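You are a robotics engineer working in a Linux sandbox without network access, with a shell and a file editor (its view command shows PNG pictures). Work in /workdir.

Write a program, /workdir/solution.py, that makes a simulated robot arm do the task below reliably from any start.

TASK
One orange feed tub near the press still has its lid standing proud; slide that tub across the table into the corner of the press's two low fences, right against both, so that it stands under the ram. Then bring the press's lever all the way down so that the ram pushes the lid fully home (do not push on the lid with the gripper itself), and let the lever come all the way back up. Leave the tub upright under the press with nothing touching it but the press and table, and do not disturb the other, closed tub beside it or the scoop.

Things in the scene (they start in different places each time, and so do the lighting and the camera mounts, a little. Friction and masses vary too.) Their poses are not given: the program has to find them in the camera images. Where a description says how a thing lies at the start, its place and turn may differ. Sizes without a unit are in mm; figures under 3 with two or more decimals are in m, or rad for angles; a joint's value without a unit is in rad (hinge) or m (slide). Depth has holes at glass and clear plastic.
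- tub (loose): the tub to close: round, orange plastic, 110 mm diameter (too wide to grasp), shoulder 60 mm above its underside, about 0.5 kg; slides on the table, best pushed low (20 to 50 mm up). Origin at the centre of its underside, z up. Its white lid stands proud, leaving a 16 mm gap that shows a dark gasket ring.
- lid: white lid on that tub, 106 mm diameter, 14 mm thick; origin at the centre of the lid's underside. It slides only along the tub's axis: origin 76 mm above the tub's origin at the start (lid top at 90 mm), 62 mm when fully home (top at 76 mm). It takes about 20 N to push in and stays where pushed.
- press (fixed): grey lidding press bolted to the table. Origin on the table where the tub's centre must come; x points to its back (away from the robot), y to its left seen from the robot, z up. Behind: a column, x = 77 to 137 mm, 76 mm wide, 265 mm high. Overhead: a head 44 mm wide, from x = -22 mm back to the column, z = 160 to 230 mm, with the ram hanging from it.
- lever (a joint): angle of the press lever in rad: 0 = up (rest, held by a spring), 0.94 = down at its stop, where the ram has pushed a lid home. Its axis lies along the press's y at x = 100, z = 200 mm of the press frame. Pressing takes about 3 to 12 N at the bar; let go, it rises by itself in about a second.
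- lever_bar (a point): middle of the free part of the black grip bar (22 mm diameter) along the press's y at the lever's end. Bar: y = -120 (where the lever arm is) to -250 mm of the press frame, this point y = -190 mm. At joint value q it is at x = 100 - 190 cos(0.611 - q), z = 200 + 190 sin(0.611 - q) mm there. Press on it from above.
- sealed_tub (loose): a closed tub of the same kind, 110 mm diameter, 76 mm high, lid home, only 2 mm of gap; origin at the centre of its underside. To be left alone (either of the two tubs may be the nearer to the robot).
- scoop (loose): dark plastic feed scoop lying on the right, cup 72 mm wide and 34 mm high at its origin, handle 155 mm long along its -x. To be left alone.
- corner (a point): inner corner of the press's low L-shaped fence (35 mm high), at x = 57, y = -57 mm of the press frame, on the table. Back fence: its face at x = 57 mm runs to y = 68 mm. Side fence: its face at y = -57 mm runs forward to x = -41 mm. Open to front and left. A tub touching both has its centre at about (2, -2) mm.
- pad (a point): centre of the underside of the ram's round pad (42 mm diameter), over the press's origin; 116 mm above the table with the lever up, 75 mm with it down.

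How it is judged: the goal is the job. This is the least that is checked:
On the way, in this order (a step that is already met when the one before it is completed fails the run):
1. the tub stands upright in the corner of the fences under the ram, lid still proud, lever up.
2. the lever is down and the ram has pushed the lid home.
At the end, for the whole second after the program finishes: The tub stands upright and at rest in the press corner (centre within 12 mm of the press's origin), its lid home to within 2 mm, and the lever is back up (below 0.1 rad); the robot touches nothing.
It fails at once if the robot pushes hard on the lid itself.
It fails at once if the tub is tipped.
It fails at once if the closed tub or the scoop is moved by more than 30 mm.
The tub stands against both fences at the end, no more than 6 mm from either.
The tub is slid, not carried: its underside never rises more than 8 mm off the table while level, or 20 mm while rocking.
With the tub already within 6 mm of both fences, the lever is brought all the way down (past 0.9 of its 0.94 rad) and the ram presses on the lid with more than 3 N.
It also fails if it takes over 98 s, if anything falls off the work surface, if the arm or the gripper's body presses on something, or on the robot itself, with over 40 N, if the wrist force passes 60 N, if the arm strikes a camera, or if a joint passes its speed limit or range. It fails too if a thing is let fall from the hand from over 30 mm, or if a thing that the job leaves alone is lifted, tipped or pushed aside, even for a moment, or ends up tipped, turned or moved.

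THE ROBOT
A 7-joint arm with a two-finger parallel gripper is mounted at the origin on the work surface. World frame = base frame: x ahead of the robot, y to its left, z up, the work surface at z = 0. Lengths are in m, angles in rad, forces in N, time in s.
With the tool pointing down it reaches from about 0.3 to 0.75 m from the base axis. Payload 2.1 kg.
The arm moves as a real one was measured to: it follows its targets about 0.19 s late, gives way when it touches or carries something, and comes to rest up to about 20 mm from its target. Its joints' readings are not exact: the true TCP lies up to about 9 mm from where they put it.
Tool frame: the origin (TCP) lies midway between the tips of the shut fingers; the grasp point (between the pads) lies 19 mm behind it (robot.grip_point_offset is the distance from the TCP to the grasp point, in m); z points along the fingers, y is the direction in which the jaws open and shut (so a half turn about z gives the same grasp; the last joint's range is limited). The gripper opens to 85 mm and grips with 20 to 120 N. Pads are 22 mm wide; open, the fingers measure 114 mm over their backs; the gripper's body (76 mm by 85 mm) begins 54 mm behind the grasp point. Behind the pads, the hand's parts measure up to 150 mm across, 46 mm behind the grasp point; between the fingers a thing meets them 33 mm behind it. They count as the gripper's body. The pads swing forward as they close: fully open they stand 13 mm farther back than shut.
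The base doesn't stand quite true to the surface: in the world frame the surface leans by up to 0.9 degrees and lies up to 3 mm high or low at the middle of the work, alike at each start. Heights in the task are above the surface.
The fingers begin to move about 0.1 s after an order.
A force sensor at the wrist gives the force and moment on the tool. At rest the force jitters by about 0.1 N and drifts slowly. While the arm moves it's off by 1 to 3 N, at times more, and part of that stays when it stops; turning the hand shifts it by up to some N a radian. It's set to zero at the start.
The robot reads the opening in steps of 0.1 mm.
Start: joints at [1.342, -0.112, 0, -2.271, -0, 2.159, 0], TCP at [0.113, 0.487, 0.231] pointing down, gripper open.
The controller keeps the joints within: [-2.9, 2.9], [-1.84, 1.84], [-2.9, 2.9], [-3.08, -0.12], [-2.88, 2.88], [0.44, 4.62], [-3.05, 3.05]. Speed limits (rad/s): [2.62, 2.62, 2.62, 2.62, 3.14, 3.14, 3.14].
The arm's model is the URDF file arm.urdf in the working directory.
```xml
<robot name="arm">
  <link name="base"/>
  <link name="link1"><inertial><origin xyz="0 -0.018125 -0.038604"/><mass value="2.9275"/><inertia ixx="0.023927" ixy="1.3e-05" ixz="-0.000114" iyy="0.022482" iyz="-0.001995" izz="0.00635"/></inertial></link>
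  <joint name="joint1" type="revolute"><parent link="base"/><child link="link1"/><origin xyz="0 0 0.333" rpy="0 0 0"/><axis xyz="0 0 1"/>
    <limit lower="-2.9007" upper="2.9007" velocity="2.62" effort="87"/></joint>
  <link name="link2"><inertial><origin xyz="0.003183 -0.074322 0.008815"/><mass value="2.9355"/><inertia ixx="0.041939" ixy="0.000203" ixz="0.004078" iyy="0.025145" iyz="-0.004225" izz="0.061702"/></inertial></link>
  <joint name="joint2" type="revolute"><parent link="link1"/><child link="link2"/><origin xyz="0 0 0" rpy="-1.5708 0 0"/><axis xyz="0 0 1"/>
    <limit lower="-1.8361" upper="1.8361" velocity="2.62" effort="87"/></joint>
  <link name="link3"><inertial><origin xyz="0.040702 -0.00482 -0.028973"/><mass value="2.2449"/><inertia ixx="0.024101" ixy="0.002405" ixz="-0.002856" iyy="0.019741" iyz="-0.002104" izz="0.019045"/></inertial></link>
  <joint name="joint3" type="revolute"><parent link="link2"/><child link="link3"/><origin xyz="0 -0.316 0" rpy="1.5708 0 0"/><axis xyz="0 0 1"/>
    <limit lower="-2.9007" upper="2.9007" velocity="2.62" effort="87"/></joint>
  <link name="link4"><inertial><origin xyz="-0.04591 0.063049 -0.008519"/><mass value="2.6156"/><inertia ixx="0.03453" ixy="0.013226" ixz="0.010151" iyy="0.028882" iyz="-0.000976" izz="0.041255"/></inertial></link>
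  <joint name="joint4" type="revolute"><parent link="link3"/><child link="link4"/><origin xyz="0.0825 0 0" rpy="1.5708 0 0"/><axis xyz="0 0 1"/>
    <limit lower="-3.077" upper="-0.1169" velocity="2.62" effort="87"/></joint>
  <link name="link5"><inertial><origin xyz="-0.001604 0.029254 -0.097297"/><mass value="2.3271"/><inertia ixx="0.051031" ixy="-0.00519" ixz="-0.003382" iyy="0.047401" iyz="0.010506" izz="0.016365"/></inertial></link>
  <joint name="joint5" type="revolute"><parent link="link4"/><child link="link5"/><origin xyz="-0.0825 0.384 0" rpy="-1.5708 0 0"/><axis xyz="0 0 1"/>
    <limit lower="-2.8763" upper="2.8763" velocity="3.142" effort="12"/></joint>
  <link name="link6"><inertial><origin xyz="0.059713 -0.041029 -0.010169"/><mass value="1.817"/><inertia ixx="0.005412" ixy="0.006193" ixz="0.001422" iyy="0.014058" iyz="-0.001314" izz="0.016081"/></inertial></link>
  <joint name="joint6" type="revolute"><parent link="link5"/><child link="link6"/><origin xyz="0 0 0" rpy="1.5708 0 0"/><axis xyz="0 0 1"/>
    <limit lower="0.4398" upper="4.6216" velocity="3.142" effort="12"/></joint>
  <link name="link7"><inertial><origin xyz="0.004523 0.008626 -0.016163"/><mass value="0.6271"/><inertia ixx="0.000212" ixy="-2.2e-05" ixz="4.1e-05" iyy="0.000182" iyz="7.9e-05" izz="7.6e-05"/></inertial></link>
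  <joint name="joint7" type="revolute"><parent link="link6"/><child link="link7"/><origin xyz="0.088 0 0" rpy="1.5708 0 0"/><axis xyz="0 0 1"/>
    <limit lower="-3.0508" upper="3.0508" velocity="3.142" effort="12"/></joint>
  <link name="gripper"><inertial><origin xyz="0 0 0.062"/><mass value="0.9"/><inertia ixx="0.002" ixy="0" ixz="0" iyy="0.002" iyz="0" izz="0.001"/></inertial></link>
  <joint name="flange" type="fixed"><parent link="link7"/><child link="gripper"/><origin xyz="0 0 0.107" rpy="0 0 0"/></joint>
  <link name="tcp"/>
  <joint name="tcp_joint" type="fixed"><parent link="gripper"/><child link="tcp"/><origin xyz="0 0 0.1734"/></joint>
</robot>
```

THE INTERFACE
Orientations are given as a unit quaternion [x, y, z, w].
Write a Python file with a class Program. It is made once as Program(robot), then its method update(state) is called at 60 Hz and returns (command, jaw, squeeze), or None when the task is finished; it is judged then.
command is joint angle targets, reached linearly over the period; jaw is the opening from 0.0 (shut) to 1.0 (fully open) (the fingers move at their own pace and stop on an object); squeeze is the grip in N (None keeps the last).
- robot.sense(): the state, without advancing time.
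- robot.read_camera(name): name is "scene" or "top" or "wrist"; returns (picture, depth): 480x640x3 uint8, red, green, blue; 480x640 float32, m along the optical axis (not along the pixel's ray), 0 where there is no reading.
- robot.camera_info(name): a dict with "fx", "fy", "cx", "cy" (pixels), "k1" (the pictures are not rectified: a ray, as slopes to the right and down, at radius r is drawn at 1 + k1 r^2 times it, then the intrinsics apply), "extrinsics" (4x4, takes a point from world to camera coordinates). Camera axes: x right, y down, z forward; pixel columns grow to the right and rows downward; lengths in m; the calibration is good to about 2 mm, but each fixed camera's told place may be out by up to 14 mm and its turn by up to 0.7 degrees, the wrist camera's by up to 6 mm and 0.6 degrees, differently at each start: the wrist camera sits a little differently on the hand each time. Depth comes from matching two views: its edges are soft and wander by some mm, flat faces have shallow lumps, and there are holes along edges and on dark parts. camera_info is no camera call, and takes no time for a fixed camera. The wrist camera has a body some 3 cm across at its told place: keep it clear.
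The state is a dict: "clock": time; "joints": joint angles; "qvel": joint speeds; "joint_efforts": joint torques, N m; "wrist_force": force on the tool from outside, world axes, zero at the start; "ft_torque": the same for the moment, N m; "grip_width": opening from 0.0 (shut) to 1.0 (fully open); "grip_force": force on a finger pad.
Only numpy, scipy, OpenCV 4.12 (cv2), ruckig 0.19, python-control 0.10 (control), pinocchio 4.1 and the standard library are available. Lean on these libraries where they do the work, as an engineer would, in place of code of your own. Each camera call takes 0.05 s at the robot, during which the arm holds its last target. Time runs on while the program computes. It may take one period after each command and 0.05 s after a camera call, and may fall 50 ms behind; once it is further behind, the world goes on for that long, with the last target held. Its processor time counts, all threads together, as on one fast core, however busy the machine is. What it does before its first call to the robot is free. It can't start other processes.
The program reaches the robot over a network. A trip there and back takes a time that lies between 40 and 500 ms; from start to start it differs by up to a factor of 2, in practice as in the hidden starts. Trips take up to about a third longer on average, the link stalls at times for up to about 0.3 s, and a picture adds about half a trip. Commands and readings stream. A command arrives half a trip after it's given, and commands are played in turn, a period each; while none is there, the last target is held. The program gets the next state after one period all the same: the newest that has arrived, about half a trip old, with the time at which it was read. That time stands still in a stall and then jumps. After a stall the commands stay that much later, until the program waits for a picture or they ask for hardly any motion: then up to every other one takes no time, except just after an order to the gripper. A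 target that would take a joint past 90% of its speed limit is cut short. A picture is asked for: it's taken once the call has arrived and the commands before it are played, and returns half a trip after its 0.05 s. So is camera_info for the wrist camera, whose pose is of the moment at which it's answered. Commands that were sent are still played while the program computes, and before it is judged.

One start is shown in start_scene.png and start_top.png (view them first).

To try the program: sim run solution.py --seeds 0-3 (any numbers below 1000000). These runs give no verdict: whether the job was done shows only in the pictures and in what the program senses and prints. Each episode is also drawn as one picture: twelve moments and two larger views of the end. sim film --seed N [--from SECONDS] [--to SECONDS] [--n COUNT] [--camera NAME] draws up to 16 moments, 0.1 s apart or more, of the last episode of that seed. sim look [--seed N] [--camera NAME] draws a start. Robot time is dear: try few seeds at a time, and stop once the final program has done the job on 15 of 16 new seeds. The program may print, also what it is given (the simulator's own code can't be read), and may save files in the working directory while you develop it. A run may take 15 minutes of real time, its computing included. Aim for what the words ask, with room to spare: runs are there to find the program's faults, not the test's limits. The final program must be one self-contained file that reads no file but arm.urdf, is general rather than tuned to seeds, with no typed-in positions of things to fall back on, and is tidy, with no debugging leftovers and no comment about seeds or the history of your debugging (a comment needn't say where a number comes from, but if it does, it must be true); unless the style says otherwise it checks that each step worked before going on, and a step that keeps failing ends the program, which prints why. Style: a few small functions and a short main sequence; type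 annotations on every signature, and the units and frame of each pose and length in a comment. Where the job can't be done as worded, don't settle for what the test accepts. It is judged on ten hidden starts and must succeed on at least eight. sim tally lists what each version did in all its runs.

View /workdir/start_scene.png

View /workdir/start_top.png

```bash
cd /workdir; ls -la; sim --help; sim run --help; sim look --help; sim film --help; nproc; python3 -V
```

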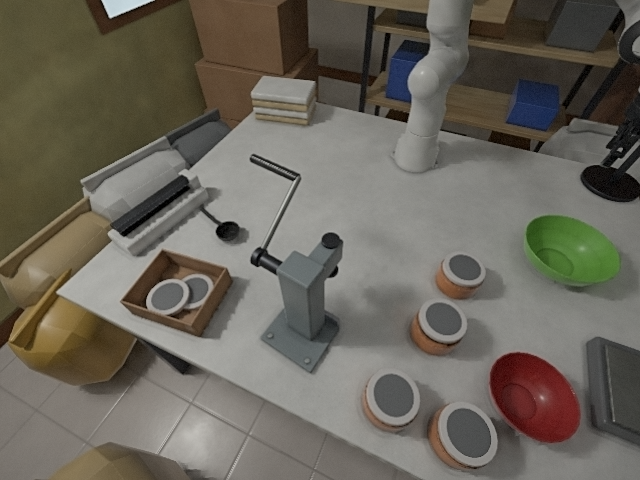

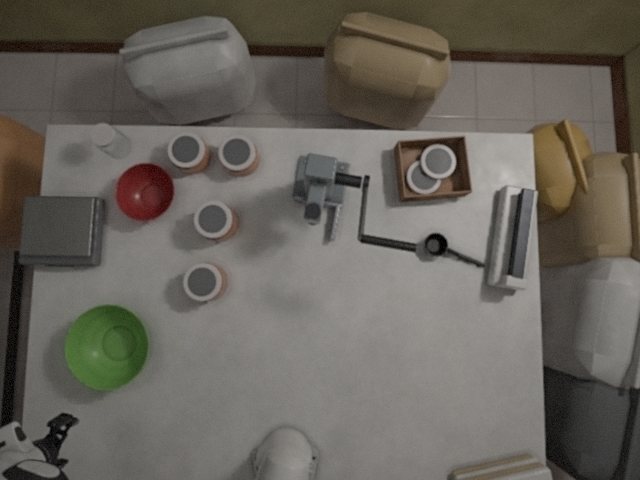

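```text
total 816
drwxr-xr-x  3 agent agent   4096 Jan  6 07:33 .
drwxr-xr-x 23 root  root    4096 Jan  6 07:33 ..
-rw-r--r--  1 agent agent   3548 Jan  1  1970 arm.urdf
drwxr-xr-x  2 agent agent   4096 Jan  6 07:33 pics
-rw-r--r--  1 agent agent 418516 Jan  1  1970 start_scene.png
-rw-r--r--  1 agent agent 396369 Jan  1  1970 start_top.png
usage: sim [-h] {run,look,film,tally} ...

positional arguments:
  {run,look,film,tally}

options:
  -h, --help            show this help message and exit
usage: sim run [-h] [--seeds SEEDS] [--film] program

positional arguments:
  program

options:
  -h, --help     show this help message and exit
  --seeds SEEDS
  --film
usage: sim look [-h] [--seed SEED] [--camera CAMERA]

options:
  -h, --help       show this help message and exit
  --seed SEED
  --camera CAMERA
usage: sim film [-h] [--seed SEED] [--from START] [--to STOP] [--n N]
                [--camera CAMERA]

options:
  -h, --help       show this help message and exit
  --seed SEED
  --from START
  --to STOP
  --n N
  --camera CAMERA
4
Python 3.13.15
```

```bash
cd /workdir; ls pics; for s in 1 2 3 4 5 6; do sim look --seed $s --camera top; done; sim look --seed 1 --camera wrist; sim tally; cat arm.urdf | head -5
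```

```text
picture: /workdir/pics/look_1.png
picture: /workdir/pics/look_2.png
picture: /workdir/pics/look_3.png
picture: /workdir/pics/look_4.png
picture: /workdir/pics/look_5.png
picture: /workdir/pics/look_6.png
picture: /workdir/pics/look_7.png
no runs yet
<robot name="arm">
  <link name="base"/>
  <link name="link1"><inertial><origin xyz="0 -0.018125 -0.038604"/><mass value="2.9275"/><inertia ixx="0.023927" ixy="1.3e-05" ixz="-0.000114" iyy="0.022482" iyz="-0.001995" izz="0.00635"/></inertial></link>
  <joint name="joint1" type="revolute"><parent link="base"/><child link="link1"/><origin xyz="0 0 0.333" rpy="0 0 0"/><axis xyz="0 0 1"/>
    <limit lower="-2.9007" upper="2.9007" velocity="2.62" effort="87"/></joint>
```

```bash
cd /workdir; python3 -c "
import cv2,numpy as np
im=[cv2.imread(f'pics/look_{i}.png') for i in range(1,8)]
print([i.shape for i in im])
cv2.imwrite('m.png',np.vstack([np.hstack(im[0:3]),np.hstack(im[3:6])]))"; python3 -c "import matplotlib; print(1)"
```

View /workdir/m.png

View /workdir/pics/look_7.png

```text
[(480, 640, 3), (480, 640, 3), (480, 640, 3), (480, 640, 3), (480, 640, 3), (480, 640, 3), (480, 640, 3)]
1
```

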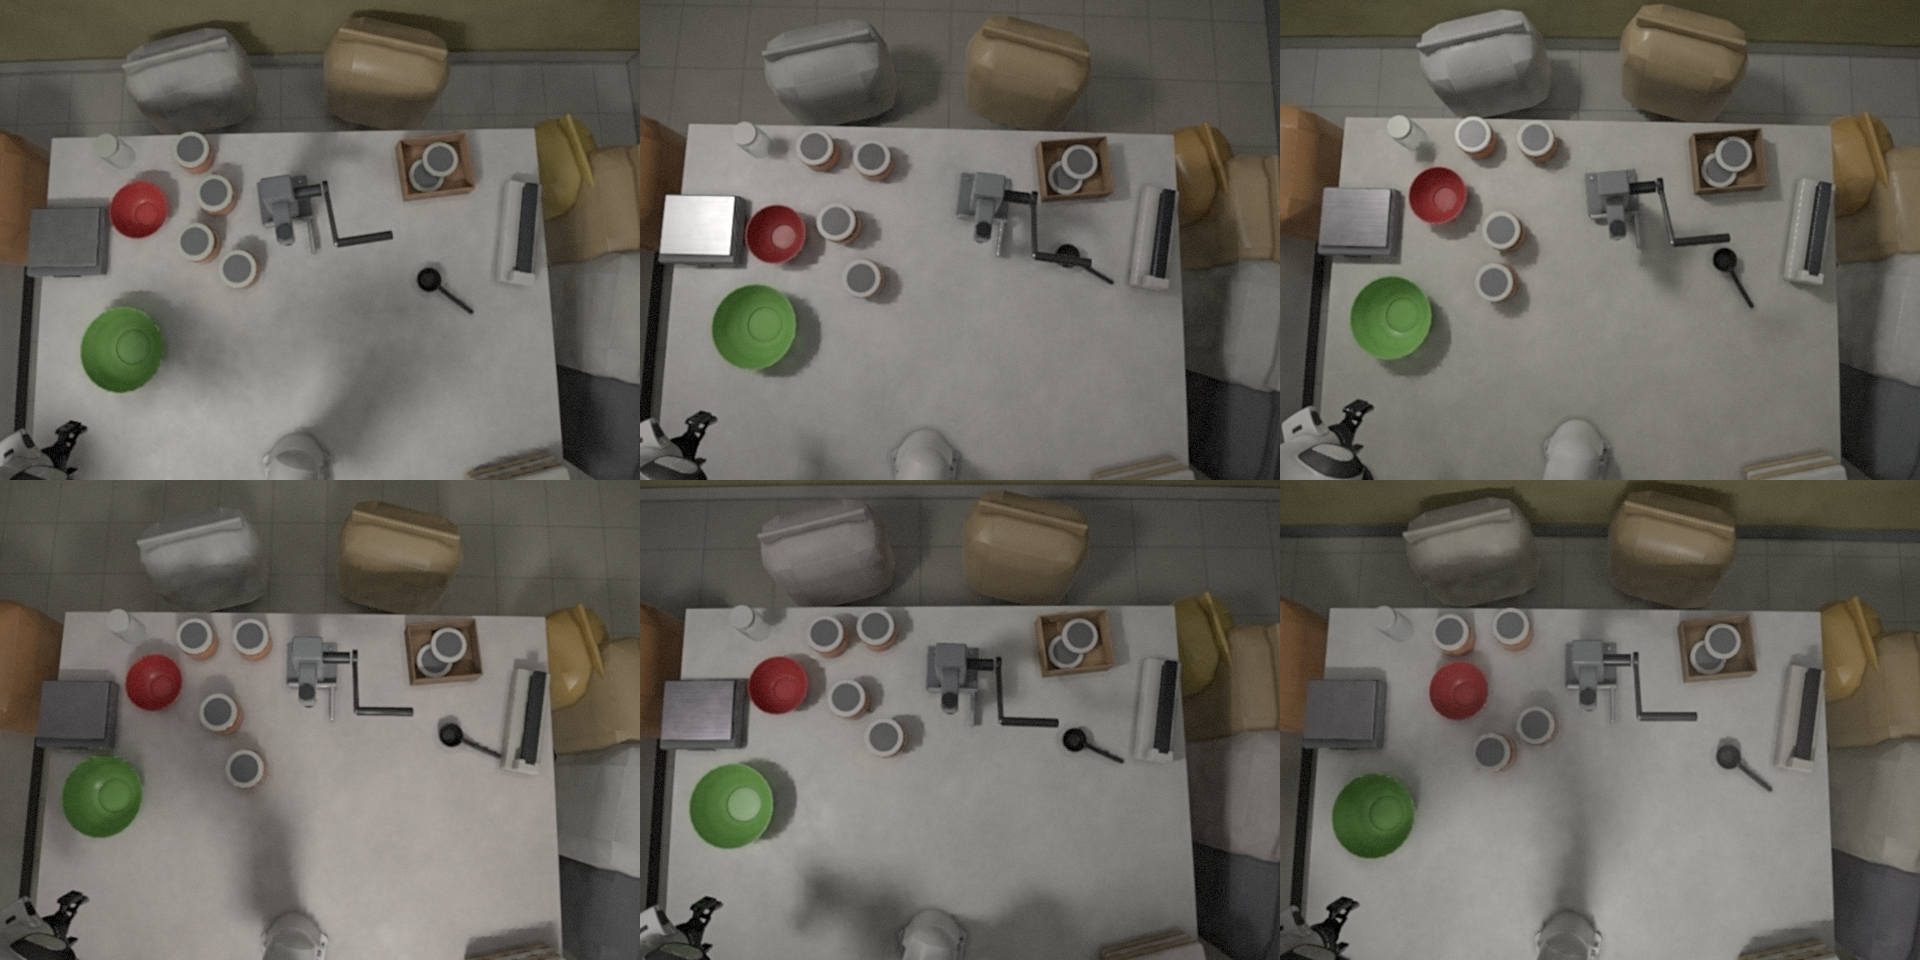

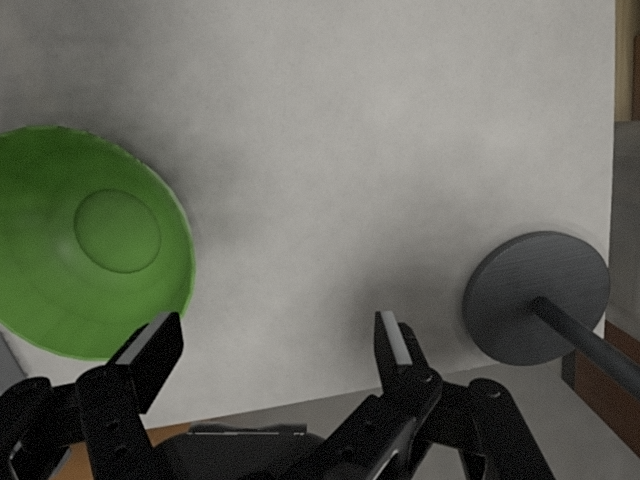

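```bash
cd /workdir; mkdir -p data; cat > cap.py <<'E'
import numpy as np, pickle, time, os
class Program:
    def __init__(s, robot):
        s.r=robot
        d={}
        print([a for a in dir(robot) if not a.startswith('_')], robot.grip_point_offset)
        d['state']=robot.sense(); print(d['state'])
        for n in ['scene','top','wrist']:
            d[n]=(robot.read_camera(n),robot.camera_info(n)); print(n,robot.sense()['clock'], d[n][1])
        d['top2']=(robot.read_camera('top'),robot.camera_info('top'))
        pickle.dump(d,open(f'/workdir/data/cap_{time.time_ns()}.pkl','wb'))
    def update(s,st): return None
E
sim run cap.py --seeds 0-1; ls data
```

```text
seed 0: ran (2.83 s)
  peaks (forces smoothed over 0.04 s; joint_speed as a share of its limit): {'wrist_N': 0.05, 'joint_speed': 0.0}
  printed:
    ['IKError', 'camera_info', 'grip_point_offset', 'read_camera', 'sense'] 0.0187
    {'clock': 0.0, 'joints': array([ 1.34198625e+00, -1.05948147e-01,  2.64120737e-05, -2.27026877e+00,
           -1.50996078e-07,  2.15910854e+00,  2.59818472e-05]), 'qvel': array([-6.56450173e-04, -1.84103707e-04, -6.52236219e-04, -9.04242292e-05,
            4.62714811e-04,  5.26075972e-04,  2.53419807e-04]), 'joint_efforts': array([ 5.33651950e-02, -2.76829087e+01, -1.52824506e-02,  2.32688732e+01,
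            6.59259569e-01,  2.53040523e+00,  6.72954200e-02]), 'wrist_force': array([0., 0., 0.]), 'ft_torque': array([-0.00186037, -0.00120336, -0.00279829]), 'grip_force': 0.0, 'grip_width': 1.0002576112412178}
    scene 0.2333 {'fx': 321.0444776122077, 'fy': 321.0444776122077, 'cx': 322.0061487591236, 'cy': 240.81932804408618, 'k1': 0.004830052293765773, 'extrinsics': array([[-0.38642563,  0.92220551,  0.01456836,  0.30738307],
           [ 0.73384817,  0.31699083, -0.60081917, -0.29626434],
           [-0.55869679, -0.22148096, -0.7992522 ,  1.24317651],
           [ 0.        ,  0.        ,  0.        ,  1.        ]])}
    top 0.5833 {'fx': 457.09830047573104, 'fy': 457.09830047573104, 'cx': 325.7279055391667, 'cy': 230.23076807413017, 'k1': -0.029691681028163434, 'extrinsics': array([[-1.30114486e-02, -9.99913033e-01, -2.15140889e-03,
            -9.27950954e-02],
           [-9.90451141e-01,  1.31835936e-02, -1.37232397e-01,
             6.37490622e-01],
           [ 1.37248826e-01,  3.45273114e-04, -9.90536542e-01,
             1.24801301e+00],
           [ 0.00000000e+00,  0.00000000e+00,  0.00000000e+00,
             1.00000000e+00]])}
    wrist 1.0917 {'fx': 336.1174908996864, 'fy': 336.1174908996864, 'cx': 321.399849463416, 'cy': 240.0067426016842, 'k1': -0.03771586620266459, 'extrinsics': array([[-9.73936851e-01,  2.26819262e-01,  1.83023164e-04,
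            -1.59187052e-02],
           [ 2.15465008e-01,  9.24930233e-01,  3.13175501e-01,
            -5.12121879e-01],
           [ 7.08649524e-02,  3.05052596e-01, -9.49695252e-01,
             2.21091707e-01],
           [ 0.00000000e+00,  0.00000000e+00,  0.00000000e+00,
             1.00000000e+00]])}
seed 1: ran (2.76 s)
  peaks (forces smoothed over 0.04 s; joint_speed as a share of its limit): {'wrist_N': 0.05, 'joint_speed': 0.0}
  printed:
    ['IKError', 'camera_info', 'grip_point_offset', 'read_camera', 'sense'] 0.0187
    {'clock': 0.0, 'joints': array([ 1.34200295e+00, -1.05932839e-01,  3.11744001e-06, -2.27028539e+00,
            4.56756145e-06,  2.15915272e+00, -7.03400873e-06]), 'qvel': array([-5.57631221e-04,  6.68610507e-05,  6.37048943e-04,  4.94183847e-04,
            5.47541666e-04,  1.31284603e-05,  4.47024147e-04]), 'joint_efforts': array([ 5.78025351e-02, -2.76498907e+01,  5.90517226e-04,  2.33081774e+01,
            6.88671606e-01,  2.54308646e+00,  6.67784465e-02]), 'wrist_force': array([0., 0., 0.]), 'ft_torque': array([ 0.00276138, -0.00631792,  0.00186922]), 'grip_force': 0.0, 'grip_width': 1.0002576112412178}
    scene 0.2333 {'fx': 321.0444776122077, 'fy': 321.0444776122077, 'cx': 322.0061487591236, 'cy': 240.81932804408618, 'k1': 0.004830052293765773, 'extrinsics': array([[-0.32954127,  0.9440903 ,  0.00980051,  0.27342782],
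           [ 0.74458211,  0.26625603, -0.61213169, -0.32050323],
           [-0.58051704, -0.19442537, -0.7906951 ,  1.22105114],
           [ 0.        ,  0.        ,  0.        ,  1.        ]])}
    top 0.525 {'fx': 457.09830047573104, 'fy': 457.09830047573104, 'cx': 325.7279055391667, 'cy': 230.23076807413017, 'k1': -0.029691681028163434, 'extrinsics': array([[-0.02001496, -0.99973719, -0.01117803, -0.0647943 ],
           [-0.98909585,  0.02143105, -0.14570558,  0.62282669],
           [ 0.14590684,  0.00813985, -0.98926485,  1.26230779],
           [ 0.        ,  0.        ,  0.        ,  1.        ]])}
    wrist 1.05 {'fx': 336.1174908996864, 'fy': 336.1174908996864, 'cx': 321.399849463416, 'cy': 240.0067426016842, 'k1': -0.03771586620266459, 'extrinsics': array([[-9.73936860e-01,  2.26819221e-01,  1.83016738e-04,
            -1.59109055e-02],
           [ 2.15464961e-01,  9.24930217e-01,  3.13175581e-01,
            -5.12121254e-01],
           [ 7.08649635e-02,  3.05052675e-01, -9.49695226e-01,
             2.21092275e-01],
           [ 0.00000000e+00,  0.00000000e+00,  0.00000000e+00,
             1.00000000e+00]])}
2 run
cap_1799220868562609323.pkl
cap_1799220869524079207.pkl
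```

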